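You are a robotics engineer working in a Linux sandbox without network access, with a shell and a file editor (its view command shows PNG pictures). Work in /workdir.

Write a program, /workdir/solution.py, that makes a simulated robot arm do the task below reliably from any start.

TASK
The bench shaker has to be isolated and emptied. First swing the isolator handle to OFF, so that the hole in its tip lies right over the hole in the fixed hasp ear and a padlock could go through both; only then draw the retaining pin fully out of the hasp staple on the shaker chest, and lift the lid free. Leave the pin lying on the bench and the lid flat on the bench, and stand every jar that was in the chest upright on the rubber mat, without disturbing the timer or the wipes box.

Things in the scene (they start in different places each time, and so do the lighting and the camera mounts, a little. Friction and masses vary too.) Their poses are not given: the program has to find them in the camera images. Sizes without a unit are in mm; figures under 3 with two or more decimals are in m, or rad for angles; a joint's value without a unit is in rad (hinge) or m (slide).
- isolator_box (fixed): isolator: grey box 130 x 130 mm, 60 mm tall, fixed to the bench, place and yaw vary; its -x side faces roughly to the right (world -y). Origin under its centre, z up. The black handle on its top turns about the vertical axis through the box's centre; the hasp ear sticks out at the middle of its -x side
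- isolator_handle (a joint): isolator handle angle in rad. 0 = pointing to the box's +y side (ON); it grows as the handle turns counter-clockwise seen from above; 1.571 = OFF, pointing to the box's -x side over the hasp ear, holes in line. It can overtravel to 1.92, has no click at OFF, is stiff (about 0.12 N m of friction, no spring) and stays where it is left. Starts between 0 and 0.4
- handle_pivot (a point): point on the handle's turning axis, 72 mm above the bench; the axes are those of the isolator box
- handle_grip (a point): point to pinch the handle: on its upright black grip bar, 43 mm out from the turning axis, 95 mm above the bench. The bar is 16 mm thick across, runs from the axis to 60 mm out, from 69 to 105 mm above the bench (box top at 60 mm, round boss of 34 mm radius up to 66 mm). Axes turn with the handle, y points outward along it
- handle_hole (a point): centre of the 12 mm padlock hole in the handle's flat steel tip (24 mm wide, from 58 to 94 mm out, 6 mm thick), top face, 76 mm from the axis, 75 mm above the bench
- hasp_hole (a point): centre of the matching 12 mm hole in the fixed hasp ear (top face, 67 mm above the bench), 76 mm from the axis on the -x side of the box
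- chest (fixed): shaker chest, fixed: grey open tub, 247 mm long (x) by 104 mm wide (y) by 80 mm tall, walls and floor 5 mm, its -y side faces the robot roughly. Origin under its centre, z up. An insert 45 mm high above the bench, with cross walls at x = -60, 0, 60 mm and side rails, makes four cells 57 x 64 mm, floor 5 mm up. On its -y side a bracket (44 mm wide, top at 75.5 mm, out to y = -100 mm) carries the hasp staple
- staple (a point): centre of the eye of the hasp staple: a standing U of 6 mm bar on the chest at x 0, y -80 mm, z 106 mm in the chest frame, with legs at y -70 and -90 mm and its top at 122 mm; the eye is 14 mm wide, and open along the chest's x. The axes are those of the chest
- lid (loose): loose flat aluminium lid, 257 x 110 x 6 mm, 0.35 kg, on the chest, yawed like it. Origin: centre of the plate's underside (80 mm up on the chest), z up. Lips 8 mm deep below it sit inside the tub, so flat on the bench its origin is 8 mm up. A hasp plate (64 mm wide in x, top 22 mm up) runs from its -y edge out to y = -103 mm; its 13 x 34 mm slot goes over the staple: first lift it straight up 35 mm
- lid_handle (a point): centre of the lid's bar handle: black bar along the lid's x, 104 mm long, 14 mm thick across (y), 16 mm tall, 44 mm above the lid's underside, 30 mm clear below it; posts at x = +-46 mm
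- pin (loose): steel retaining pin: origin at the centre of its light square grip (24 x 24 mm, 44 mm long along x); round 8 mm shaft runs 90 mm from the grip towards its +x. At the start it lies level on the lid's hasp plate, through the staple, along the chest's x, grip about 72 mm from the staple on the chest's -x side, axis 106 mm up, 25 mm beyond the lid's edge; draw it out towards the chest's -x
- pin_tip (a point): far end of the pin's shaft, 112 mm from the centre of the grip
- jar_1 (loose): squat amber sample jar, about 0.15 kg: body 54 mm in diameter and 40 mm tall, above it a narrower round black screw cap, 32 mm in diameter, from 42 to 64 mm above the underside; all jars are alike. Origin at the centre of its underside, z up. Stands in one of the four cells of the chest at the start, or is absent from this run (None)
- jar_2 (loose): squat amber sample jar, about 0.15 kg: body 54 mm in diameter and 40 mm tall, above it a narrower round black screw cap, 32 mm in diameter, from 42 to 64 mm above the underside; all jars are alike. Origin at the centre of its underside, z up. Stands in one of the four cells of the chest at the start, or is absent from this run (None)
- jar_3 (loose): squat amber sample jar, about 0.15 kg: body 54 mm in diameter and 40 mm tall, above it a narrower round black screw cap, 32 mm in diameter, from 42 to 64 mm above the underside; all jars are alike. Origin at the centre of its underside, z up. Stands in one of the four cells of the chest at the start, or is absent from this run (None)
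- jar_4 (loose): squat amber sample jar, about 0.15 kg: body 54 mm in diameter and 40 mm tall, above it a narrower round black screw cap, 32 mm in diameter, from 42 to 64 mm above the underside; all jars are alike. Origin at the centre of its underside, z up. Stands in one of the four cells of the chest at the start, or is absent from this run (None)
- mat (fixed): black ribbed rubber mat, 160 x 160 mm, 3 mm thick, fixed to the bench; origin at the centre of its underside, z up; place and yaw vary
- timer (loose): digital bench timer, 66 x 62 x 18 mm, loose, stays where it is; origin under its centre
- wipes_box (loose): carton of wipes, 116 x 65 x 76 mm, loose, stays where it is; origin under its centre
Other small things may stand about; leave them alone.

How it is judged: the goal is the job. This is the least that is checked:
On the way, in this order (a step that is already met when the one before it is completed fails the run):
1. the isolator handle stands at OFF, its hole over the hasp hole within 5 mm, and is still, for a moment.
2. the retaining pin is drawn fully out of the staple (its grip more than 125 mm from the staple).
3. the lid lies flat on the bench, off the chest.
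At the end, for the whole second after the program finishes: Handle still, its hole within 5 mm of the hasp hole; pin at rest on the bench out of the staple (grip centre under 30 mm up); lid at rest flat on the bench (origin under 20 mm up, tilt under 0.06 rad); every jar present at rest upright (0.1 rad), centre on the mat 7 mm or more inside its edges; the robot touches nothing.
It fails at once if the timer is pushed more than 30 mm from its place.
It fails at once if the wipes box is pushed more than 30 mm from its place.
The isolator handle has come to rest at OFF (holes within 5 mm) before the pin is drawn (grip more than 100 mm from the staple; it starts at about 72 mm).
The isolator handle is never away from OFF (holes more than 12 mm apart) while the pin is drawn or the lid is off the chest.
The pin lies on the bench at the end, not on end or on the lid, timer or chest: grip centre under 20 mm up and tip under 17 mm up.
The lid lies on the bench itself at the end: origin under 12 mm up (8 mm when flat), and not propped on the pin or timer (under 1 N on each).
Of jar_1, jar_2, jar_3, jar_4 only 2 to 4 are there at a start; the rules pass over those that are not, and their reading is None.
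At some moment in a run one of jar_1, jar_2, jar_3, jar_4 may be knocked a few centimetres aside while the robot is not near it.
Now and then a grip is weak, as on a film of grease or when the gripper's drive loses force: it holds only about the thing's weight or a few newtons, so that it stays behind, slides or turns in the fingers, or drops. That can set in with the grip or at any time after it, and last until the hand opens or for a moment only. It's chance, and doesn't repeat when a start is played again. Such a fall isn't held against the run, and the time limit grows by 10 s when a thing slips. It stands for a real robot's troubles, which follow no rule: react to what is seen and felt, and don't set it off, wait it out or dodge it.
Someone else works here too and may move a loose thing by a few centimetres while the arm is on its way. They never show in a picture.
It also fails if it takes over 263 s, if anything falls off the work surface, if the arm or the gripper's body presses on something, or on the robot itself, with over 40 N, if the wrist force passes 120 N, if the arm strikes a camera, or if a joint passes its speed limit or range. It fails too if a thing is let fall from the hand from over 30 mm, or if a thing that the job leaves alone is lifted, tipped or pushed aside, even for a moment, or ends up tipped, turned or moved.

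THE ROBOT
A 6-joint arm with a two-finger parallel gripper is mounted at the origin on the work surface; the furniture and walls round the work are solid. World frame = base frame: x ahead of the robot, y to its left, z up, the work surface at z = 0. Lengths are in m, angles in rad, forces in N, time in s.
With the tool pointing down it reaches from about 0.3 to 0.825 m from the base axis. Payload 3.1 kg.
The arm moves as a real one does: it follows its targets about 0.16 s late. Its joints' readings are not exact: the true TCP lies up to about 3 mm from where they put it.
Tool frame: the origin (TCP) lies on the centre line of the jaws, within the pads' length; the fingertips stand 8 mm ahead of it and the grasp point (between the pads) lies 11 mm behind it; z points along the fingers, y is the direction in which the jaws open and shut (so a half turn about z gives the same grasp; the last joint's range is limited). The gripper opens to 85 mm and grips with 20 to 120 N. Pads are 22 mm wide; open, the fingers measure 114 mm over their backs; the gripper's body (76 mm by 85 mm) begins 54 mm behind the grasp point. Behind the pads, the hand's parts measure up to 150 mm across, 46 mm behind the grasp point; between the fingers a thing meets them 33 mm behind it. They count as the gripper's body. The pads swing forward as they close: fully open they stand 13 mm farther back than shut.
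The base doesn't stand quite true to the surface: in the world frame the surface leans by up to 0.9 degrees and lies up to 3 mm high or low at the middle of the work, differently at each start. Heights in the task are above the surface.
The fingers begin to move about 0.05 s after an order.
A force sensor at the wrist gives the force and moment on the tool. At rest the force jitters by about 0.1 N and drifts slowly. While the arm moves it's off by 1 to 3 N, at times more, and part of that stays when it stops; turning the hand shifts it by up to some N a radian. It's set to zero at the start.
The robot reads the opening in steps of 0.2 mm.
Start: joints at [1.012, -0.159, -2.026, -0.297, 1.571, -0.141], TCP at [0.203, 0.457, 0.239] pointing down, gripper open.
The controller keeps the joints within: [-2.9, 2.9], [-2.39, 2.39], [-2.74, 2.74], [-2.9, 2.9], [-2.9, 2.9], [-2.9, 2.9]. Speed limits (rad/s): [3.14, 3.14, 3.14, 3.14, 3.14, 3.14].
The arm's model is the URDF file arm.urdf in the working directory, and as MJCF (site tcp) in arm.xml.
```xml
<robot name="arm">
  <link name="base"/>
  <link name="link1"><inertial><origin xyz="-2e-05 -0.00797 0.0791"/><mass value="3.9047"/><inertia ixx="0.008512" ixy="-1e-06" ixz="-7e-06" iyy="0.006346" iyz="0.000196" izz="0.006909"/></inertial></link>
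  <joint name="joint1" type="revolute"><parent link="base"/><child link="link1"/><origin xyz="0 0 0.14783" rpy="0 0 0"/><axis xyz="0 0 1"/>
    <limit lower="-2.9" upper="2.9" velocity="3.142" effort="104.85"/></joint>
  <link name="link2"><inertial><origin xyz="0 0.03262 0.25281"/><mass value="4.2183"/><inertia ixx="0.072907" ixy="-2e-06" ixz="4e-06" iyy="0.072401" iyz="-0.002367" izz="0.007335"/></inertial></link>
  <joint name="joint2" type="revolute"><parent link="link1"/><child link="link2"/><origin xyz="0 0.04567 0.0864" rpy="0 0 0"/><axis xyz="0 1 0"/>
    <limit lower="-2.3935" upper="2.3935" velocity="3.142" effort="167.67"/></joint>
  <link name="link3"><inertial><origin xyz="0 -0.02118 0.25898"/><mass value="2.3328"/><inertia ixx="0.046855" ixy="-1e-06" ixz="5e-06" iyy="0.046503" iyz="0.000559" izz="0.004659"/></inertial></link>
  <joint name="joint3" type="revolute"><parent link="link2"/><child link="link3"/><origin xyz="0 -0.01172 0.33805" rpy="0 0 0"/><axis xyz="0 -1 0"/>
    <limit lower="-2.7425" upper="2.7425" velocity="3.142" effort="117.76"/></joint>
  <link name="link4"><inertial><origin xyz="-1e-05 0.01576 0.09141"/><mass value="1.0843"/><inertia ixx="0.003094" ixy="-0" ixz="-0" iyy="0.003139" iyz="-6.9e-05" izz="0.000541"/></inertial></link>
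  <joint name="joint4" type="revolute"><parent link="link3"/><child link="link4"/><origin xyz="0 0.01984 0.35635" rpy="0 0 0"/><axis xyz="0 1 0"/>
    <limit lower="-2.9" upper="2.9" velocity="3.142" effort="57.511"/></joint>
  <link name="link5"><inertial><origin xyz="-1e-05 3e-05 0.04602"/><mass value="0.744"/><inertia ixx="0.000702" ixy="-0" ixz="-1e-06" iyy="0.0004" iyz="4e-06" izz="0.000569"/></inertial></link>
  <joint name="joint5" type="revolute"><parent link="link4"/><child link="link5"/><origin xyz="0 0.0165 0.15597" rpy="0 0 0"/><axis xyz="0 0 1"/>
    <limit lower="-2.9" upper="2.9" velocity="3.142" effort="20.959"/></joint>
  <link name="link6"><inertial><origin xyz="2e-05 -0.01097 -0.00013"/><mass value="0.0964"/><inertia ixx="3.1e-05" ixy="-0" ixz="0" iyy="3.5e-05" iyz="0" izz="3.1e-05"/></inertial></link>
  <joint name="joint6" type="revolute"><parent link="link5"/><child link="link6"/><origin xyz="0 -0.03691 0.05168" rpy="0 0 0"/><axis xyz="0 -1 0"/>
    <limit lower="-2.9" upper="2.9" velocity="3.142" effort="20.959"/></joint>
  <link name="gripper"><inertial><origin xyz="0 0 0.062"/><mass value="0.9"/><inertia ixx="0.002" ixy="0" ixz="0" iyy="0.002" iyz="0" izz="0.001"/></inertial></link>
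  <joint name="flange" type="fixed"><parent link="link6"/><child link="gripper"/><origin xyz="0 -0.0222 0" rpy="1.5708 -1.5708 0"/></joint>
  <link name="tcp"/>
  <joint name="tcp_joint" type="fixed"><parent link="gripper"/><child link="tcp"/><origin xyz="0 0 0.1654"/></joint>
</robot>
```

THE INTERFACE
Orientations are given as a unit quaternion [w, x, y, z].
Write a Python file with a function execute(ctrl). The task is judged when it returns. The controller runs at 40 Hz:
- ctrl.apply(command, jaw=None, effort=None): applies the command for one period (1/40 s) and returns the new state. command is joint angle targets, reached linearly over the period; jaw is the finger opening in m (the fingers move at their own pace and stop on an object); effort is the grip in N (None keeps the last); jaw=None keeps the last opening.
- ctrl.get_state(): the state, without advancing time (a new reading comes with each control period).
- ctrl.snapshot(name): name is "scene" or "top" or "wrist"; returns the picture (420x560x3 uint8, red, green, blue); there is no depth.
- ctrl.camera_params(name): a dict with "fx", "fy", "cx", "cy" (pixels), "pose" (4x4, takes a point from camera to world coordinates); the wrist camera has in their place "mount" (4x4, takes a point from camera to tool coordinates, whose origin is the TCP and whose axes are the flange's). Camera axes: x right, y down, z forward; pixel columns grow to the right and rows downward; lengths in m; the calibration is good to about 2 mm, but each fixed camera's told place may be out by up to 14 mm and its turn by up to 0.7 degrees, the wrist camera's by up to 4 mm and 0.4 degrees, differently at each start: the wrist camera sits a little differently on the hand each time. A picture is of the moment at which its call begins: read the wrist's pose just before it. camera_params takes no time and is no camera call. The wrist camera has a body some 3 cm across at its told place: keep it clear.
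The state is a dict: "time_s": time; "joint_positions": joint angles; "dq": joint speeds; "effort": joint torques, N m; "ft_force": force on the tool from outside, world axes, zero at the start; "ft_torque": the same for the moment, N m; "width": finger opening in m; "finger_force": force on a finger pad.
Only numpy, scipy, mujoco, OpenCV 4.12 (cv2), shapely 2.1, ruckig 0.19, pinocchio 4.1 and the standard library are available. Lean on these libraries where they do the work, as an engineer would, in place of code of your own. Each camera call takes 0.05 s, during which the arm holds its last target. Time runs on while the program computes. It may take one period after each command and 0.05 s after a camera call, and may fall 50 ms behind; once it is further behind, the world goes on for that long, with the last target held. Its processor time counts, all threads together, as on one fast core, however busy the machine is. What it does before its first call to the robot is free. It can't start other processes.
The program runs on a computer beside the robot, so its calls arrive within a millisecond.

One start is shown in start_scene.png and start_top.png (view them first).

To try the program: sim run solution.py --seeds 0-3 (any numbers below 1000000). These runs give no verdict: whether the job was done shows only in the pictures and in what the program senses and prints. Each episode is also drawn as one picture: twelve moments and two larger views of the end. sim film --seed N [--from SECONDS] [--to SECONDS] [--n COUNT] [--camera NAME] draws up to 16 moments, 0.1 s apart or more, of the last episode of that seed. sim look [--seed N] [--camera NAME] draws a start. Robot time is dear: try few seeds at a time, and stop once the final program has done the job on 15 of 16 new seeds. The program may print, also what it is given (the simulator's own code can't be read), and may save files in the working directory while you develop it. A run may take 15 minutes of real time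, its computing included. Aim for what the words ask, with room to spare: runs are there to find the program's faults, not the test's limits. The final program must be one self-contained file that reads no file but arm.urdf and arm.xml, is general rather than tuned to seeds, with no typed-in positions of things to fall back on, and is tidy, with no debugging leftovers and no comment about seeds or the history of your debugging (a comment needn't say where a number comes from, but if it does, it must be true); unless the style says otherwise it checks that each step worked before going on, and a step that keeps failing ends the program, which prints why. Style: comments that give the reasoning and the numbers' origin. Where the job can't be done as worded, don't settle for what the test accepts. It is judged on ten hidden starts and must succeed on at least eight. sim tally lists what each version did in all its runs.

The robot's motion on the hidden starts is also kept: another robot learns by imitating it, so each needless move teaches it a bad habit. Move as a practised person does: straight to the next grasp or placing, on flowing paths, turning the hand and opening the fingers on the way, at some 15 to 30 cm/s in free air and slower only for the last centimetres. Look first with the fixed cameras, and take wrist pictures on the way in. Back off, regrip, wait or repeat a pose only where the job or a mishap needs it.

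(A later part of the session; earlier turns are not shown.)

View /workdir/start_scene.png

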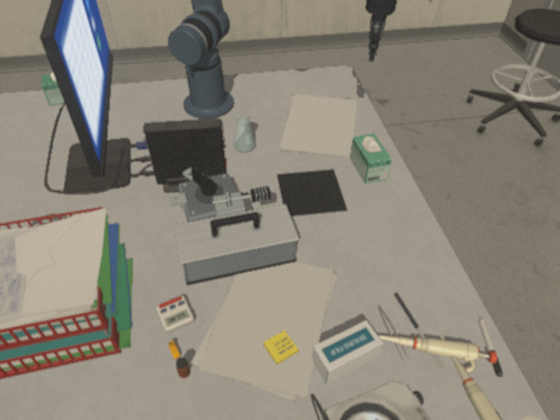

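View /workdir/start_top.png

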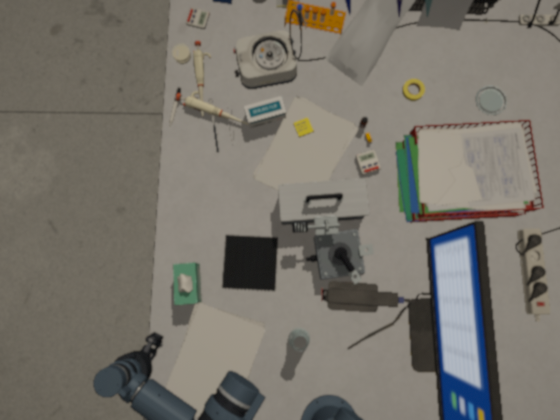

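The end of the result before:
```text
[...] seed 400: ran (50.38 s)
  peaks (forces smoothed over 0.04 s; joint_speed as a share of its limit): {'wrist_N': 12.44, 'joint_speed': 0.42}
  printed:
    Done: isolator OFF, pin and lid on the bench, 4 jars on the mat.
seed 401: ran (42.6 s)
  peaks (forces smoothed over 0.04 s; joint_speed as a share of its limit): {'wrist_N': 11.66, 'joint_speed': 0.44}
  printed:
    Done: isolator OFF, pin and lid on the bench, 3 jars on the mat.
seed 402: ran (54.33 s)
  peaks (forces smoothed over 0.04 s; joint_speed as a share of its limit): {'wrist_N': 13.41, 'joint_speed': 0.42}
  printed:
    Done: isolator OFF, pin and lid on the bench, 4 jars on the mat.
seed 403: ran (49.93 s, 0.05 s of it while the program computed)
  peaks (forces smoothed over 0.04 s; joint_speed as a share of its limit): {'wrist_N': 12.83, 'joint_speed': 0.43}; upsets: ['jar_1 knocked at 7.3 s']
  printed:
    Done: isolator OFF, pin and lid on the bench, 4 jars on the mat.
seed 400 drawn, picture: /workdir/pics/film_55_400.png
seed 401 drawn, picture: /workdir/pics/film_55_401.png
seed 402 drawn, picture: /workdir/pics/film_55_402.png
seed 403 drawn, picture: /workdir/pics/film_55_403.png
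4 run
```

```bash
cd /workdir && cat > dev/ends.py <<'E'
import sys,glob,cv2,numpy as np,os
o=[]
for s in sys.argv[1:]:
    a=cv2.imread(max(glob.glob(f'pics/film_*_{s}.png'),key=os.path.getmtime))
    top=a[675:,600:];z=cv2.resize(top[215:330,310:425],(450,450),interpolation=cv2.INTER_CUBIC)
    r=np.hstack([a[675:],z]);cv2.putText(r,s,(100,20),0,.7,(0,0,255),2);o.append(r)
cv2.imwrite('/tmp/e.png',np.vstack(o))
E
python dev/ends.py 400 401 402 403; cp /tmp/e.png /tmp/e1.png; python dev/ends.py 301 303 200 203
```

View /tmp/e1.png

View /workdir/pics/film_55_402.png

View /tmp/e.png

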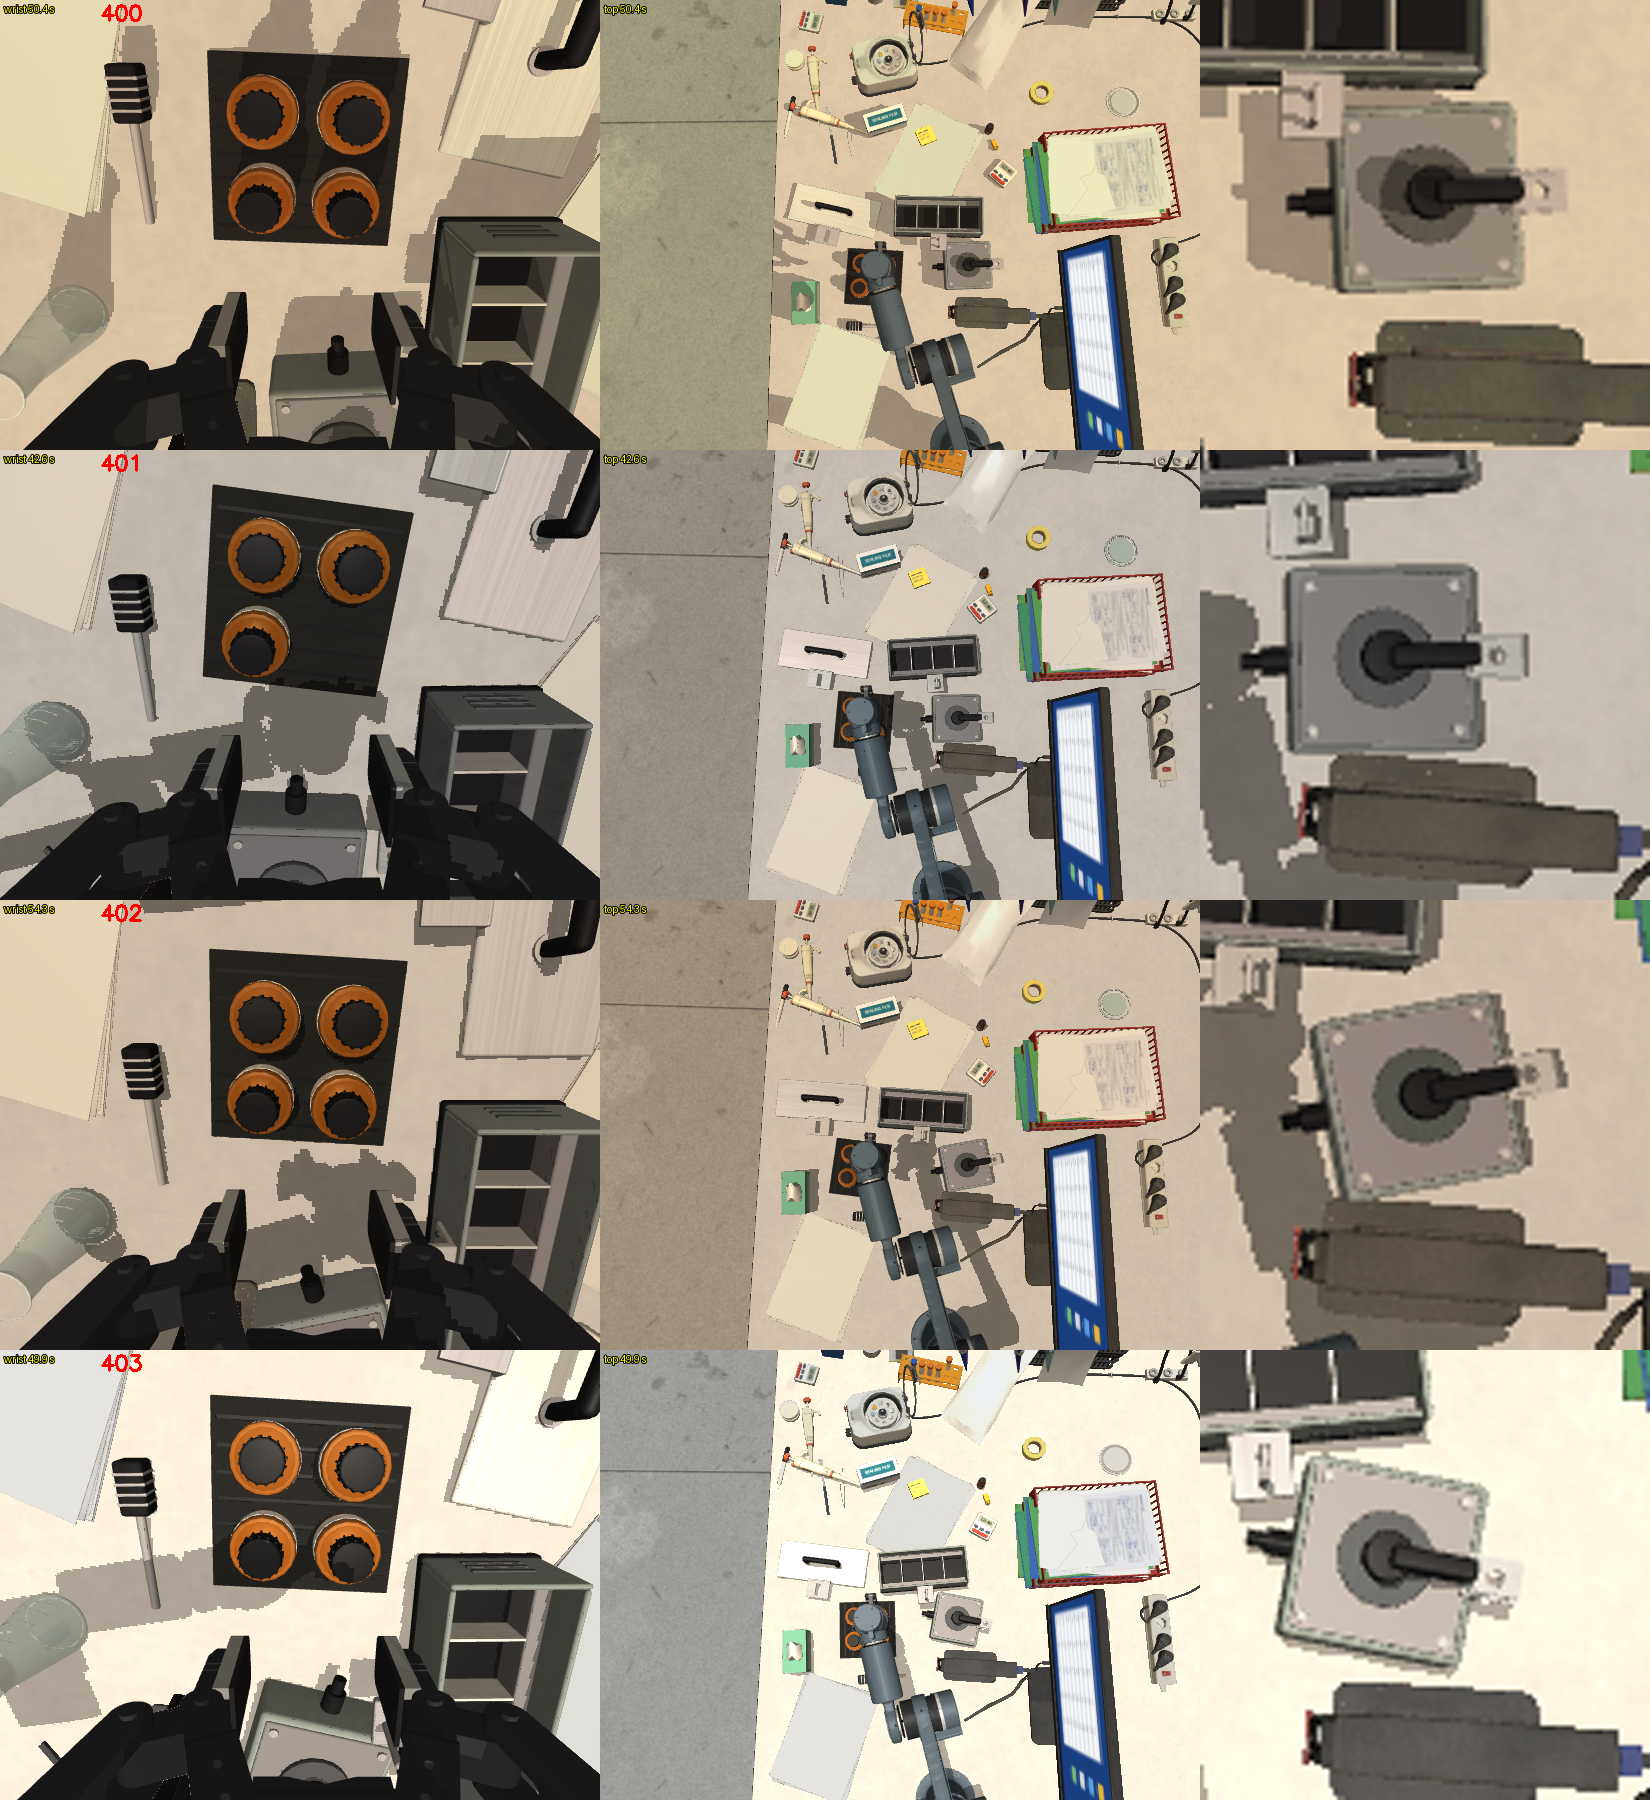

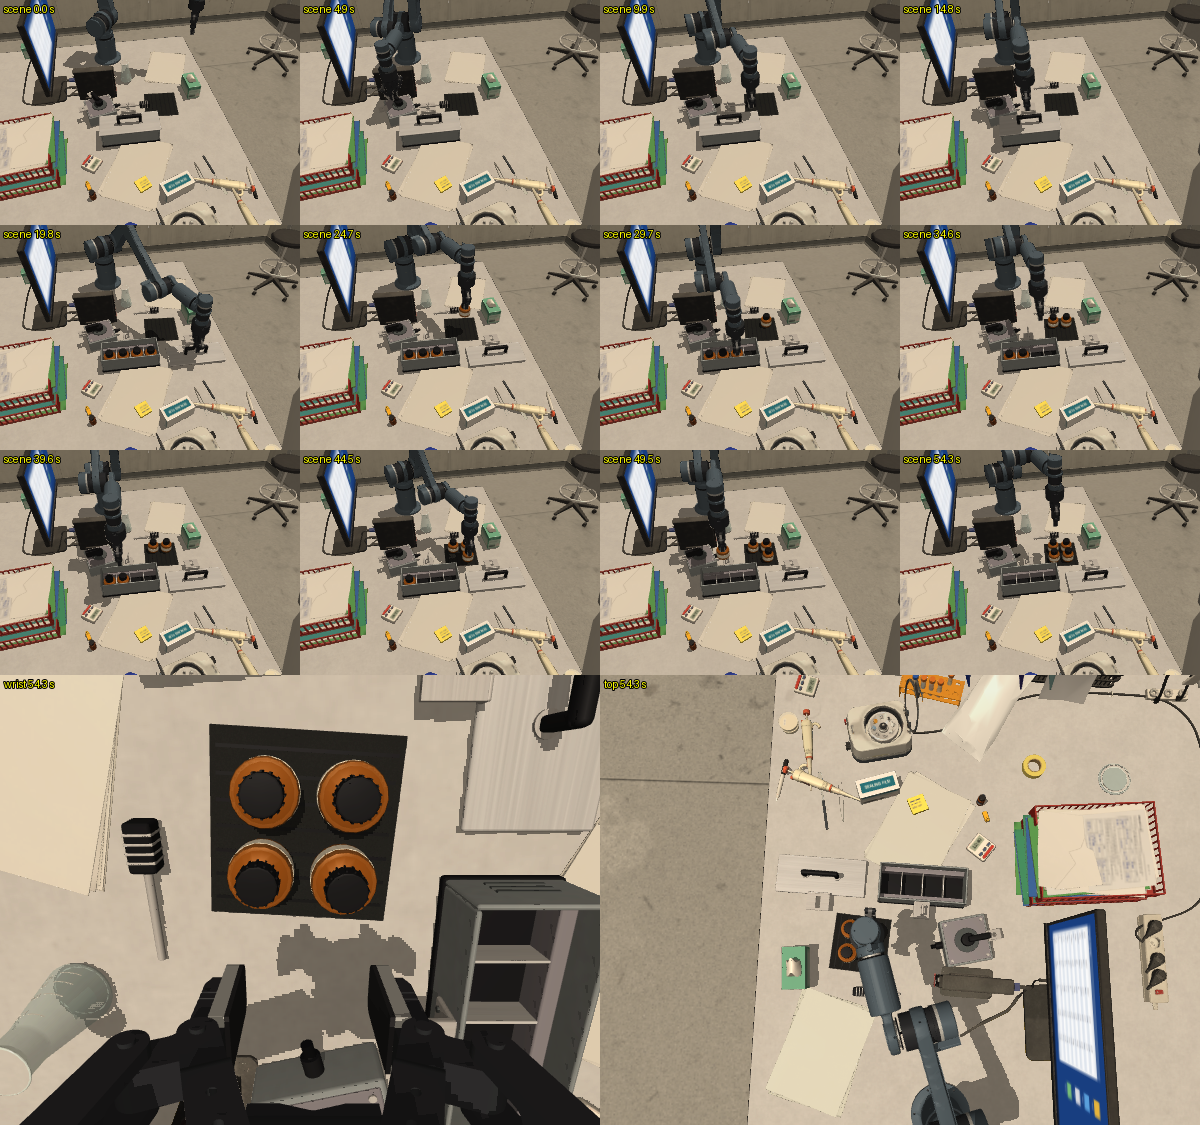

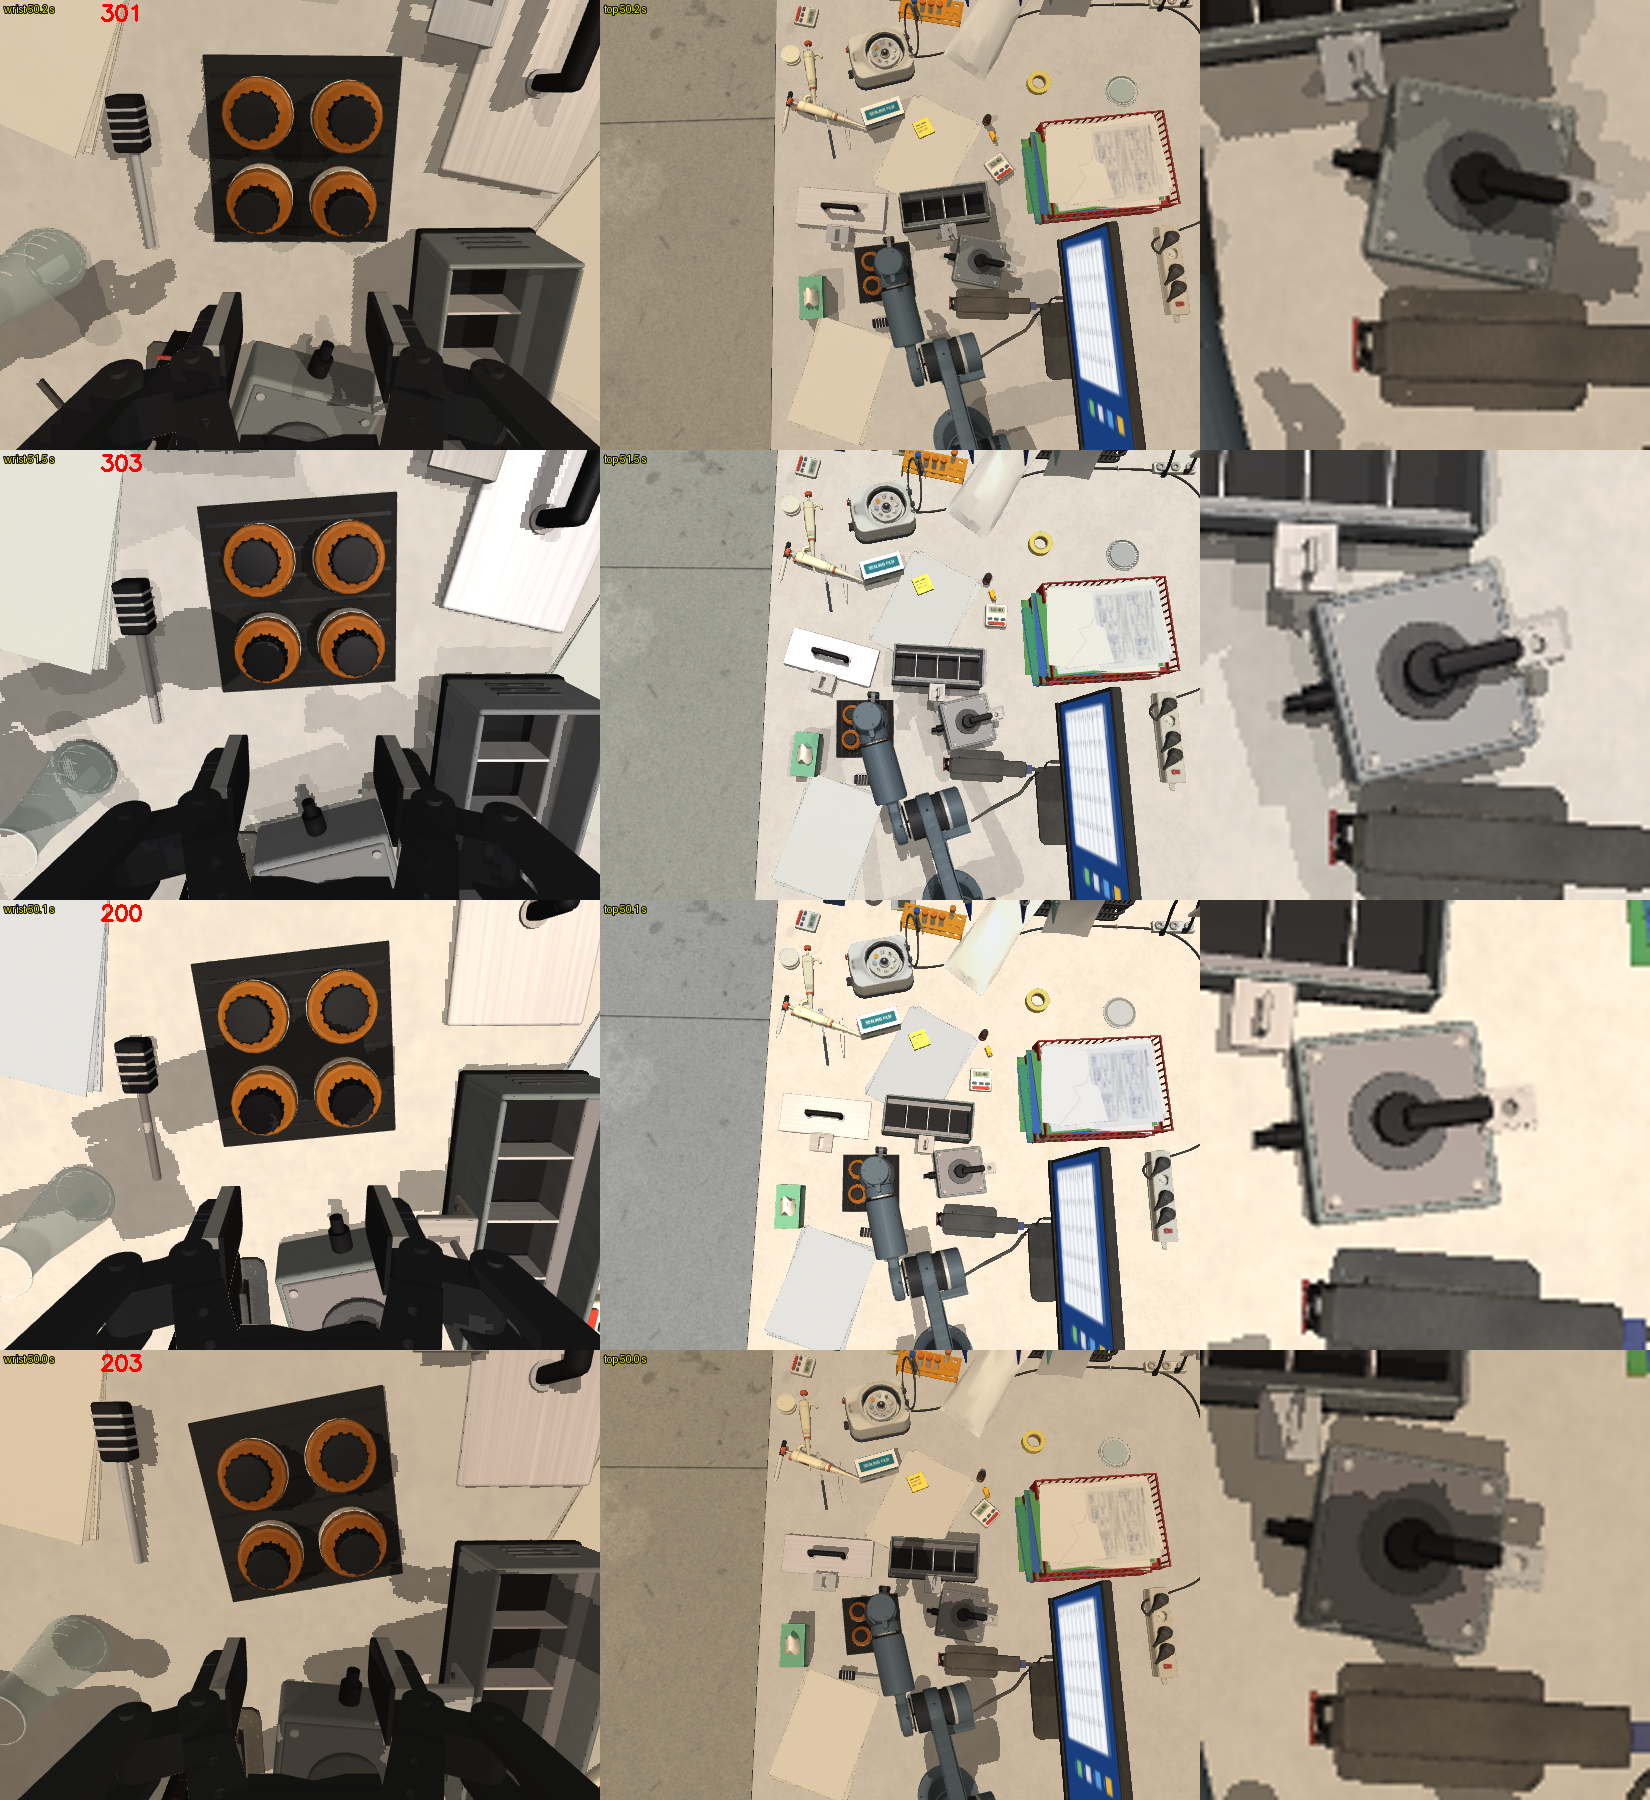

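```bash
cd /workdir && sim film --seed 402 --from 35.5 --to 41 --n 8 --camera wrist; sim run solution.py --seeds 404-407 && python dev/ends.py 404 405 406 407
```

View /tmp/e.png

View /workdir/pics/part_13_402.png

```text
picture: /workdir/pics/part_13_402.png
seed 404: ran (50.65 s)
  peaks (forces smoothed over 0.04 s; joint_speed as a share of its limit): {'wrist_N': 15.73, 'joint_speed': 0.45}
  printed:
    Done: isolator OFF, pin and lid on the bench, 4 jars on the mat.
seed 405: ran (43.04 s, 1.04 s of it while the program computed)
  peaks (forces smoothed over 0.04 s; joint_speed as a share of its limit): {'wrist_N': 10.25, 'joint_speed': 0.43}
  printed:
    Done: isolator OFF, pin and lid on the bench, 2 jars on the mat.
seed 406: ran (34.83 s)
  peaks (forces smoothed over 0.04 s; joint_speed as a share of its limit): {'wrist_N': 24.82, 'joint_speed': 0.44}; upsets: ['jar_4 knocked at 27.2 s']
  printed:
    Stopped: a jar lies where the hand cannot get at it
seed 407: ran (55.16 s, 0.41 s of it while the program computed)
  peaks (forces smoothed over 0.04 s; joint_speed as a share of its limit): {'wrist_N': 12.49, 'joint_speed': 0.44}; upsets: ['jar_3 knocked at 41.6 s']
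  printed:
    Done: isolator OFF, pin and lid on the bench, 3 jars on the mat.
seed 404 drawn, picture: /workdir/pics/film_59_404.png
seed 405 drawn, picture: /workdir/pics/film_59_405.png
seed 406 drawn, picture: /workdir/pics/film_59_406.png
seed 407 drawn, picture: /workdir/pics/film_59_407.png
4 run
```

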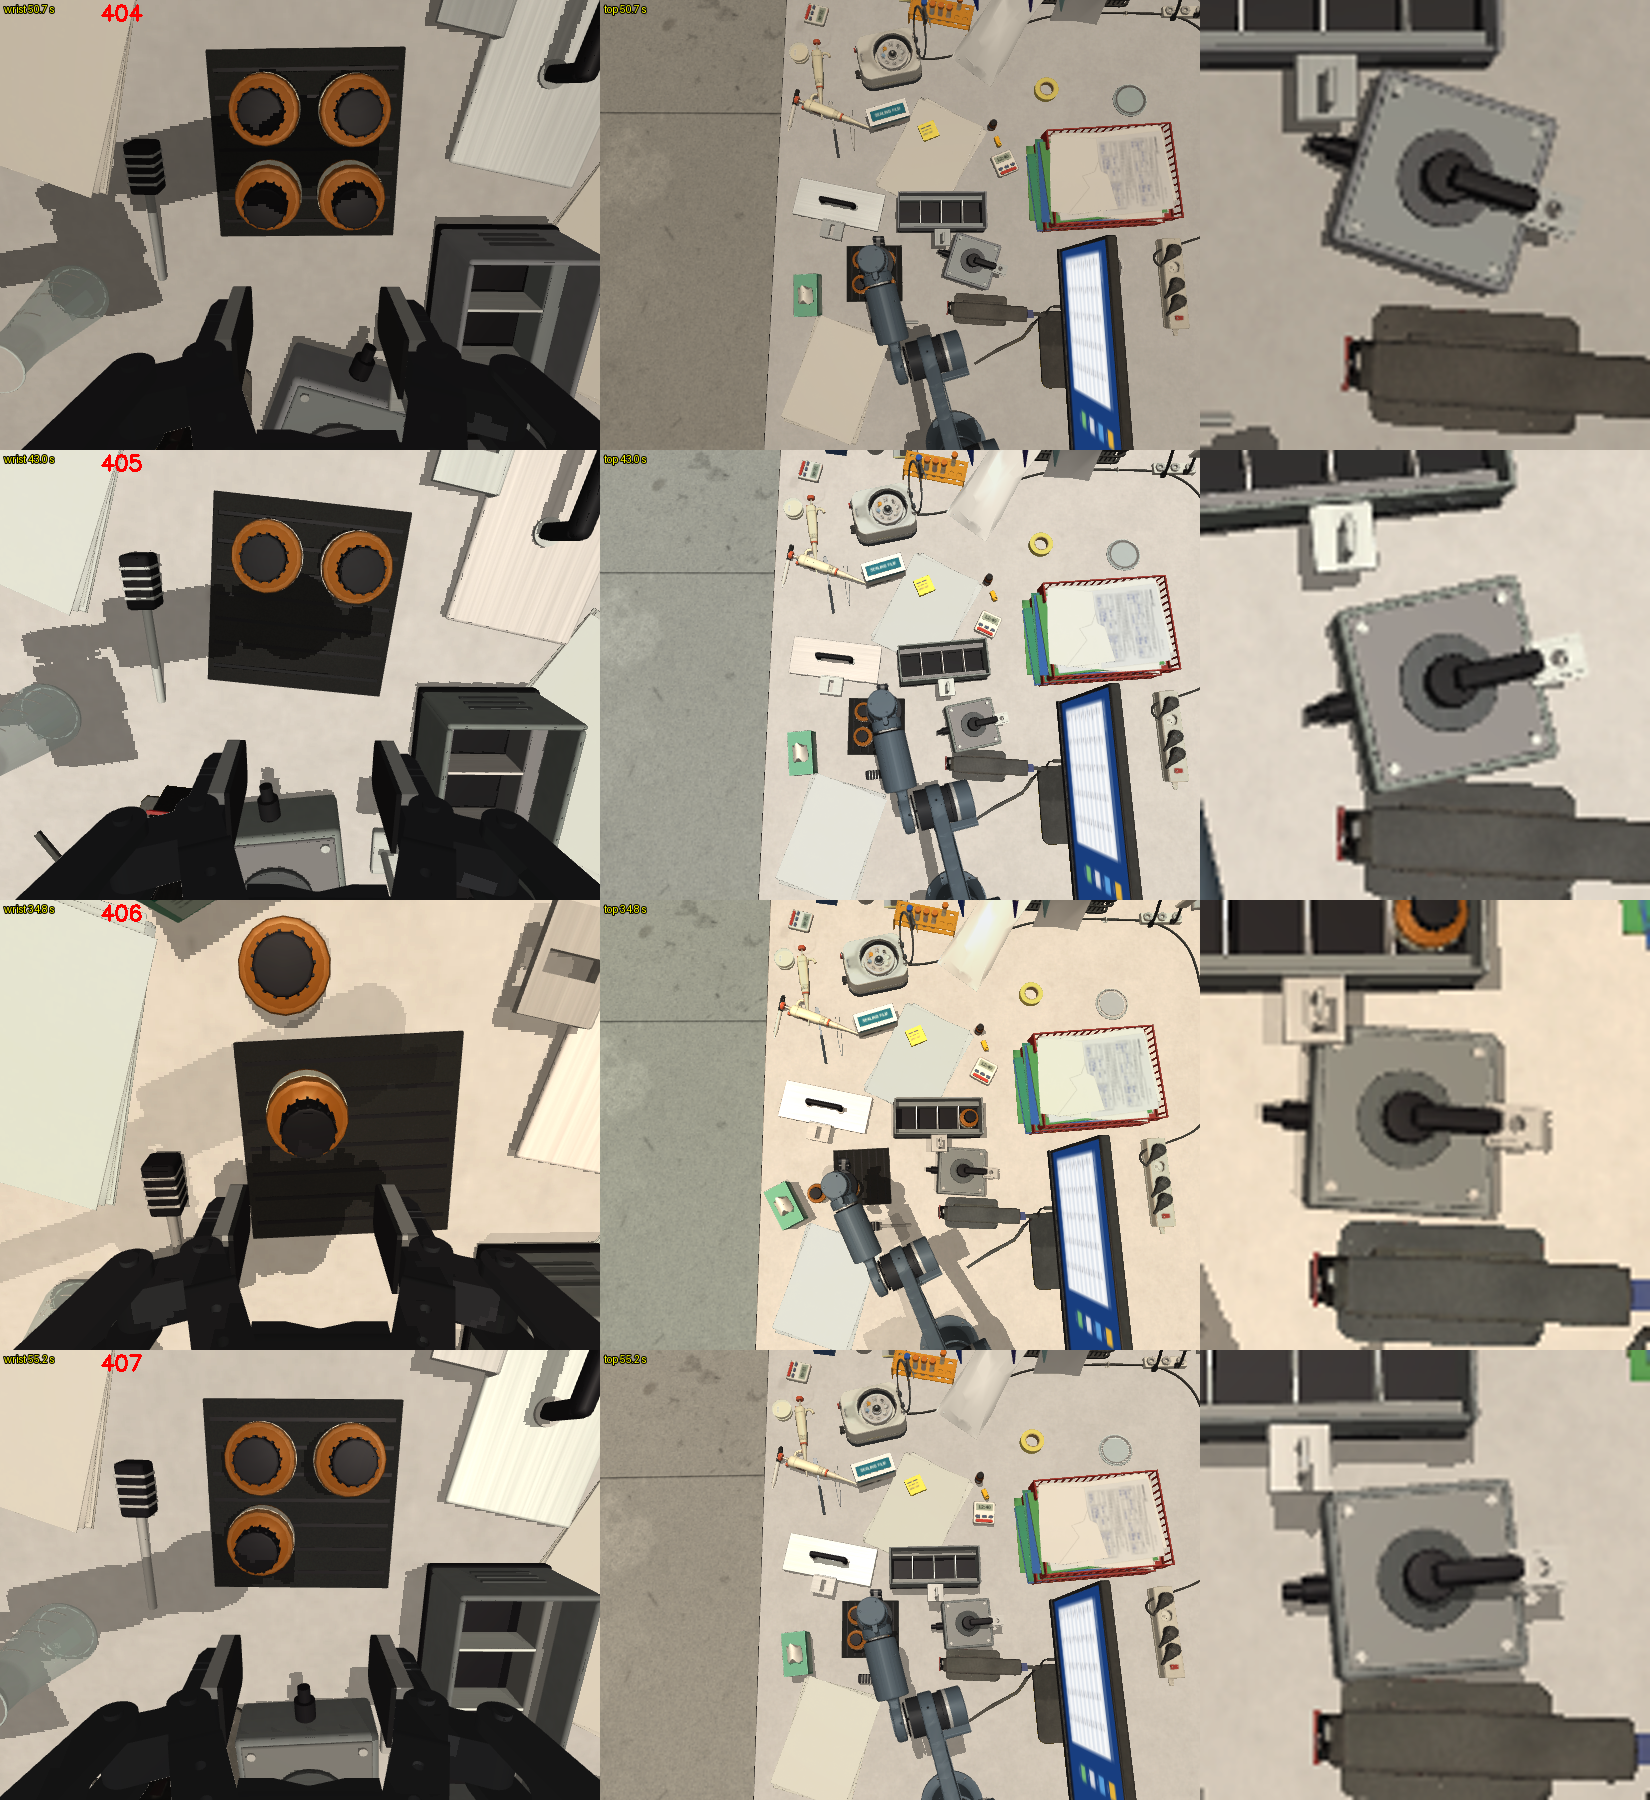

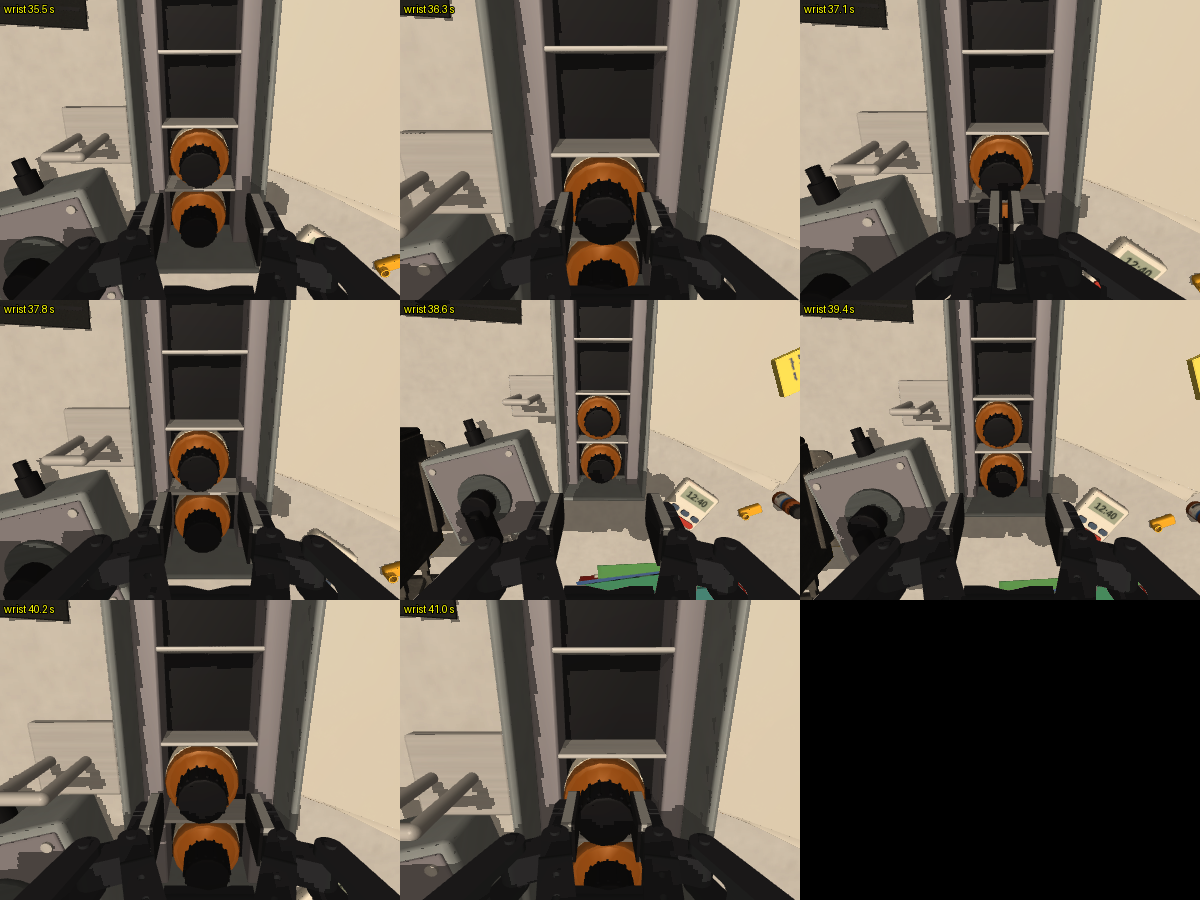

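```bash
cd /workdir && sim tally | tail -4; sim film --seed 406 --from 27.0 --to 27.8 --n 8 --camera top; sim film --seed 407 --from 41.4 --to 42.2 --n 8 --camera scene
```

View /workdir/pics/part_14_406.png

View /workdir/pics/film_59_407.png

View /workdir/pics/film_59_405.png

```text
version 24, dev/hA.py: 1 runs, on seeds 300; peak wrist force 47 N, highest fall 0 mm, largest shift of a thing to be left alone 0 mm
version 25, dev/hB.py: 1 runs, on seeds 300; peak wrist force 34 N, highest fall 0 mm, largest shift of a thing to be left alone 0 mm
version 26, dev/hC.py: 1 runs, on seeds 300; peak wrist force 25 N, highest fall 0 mm, largest shift of a thing to be left alone 0 mm
version 27, solution.py as it stands: 8 runs, on seeds 400-407; peak wrist force 25 N, highest fall 1 mm, largest shift of a thing to be left alone 78 mm
picture: /workdir/pics/part_14_406.png
picture: /workdir/pics/part_15_407.png
```

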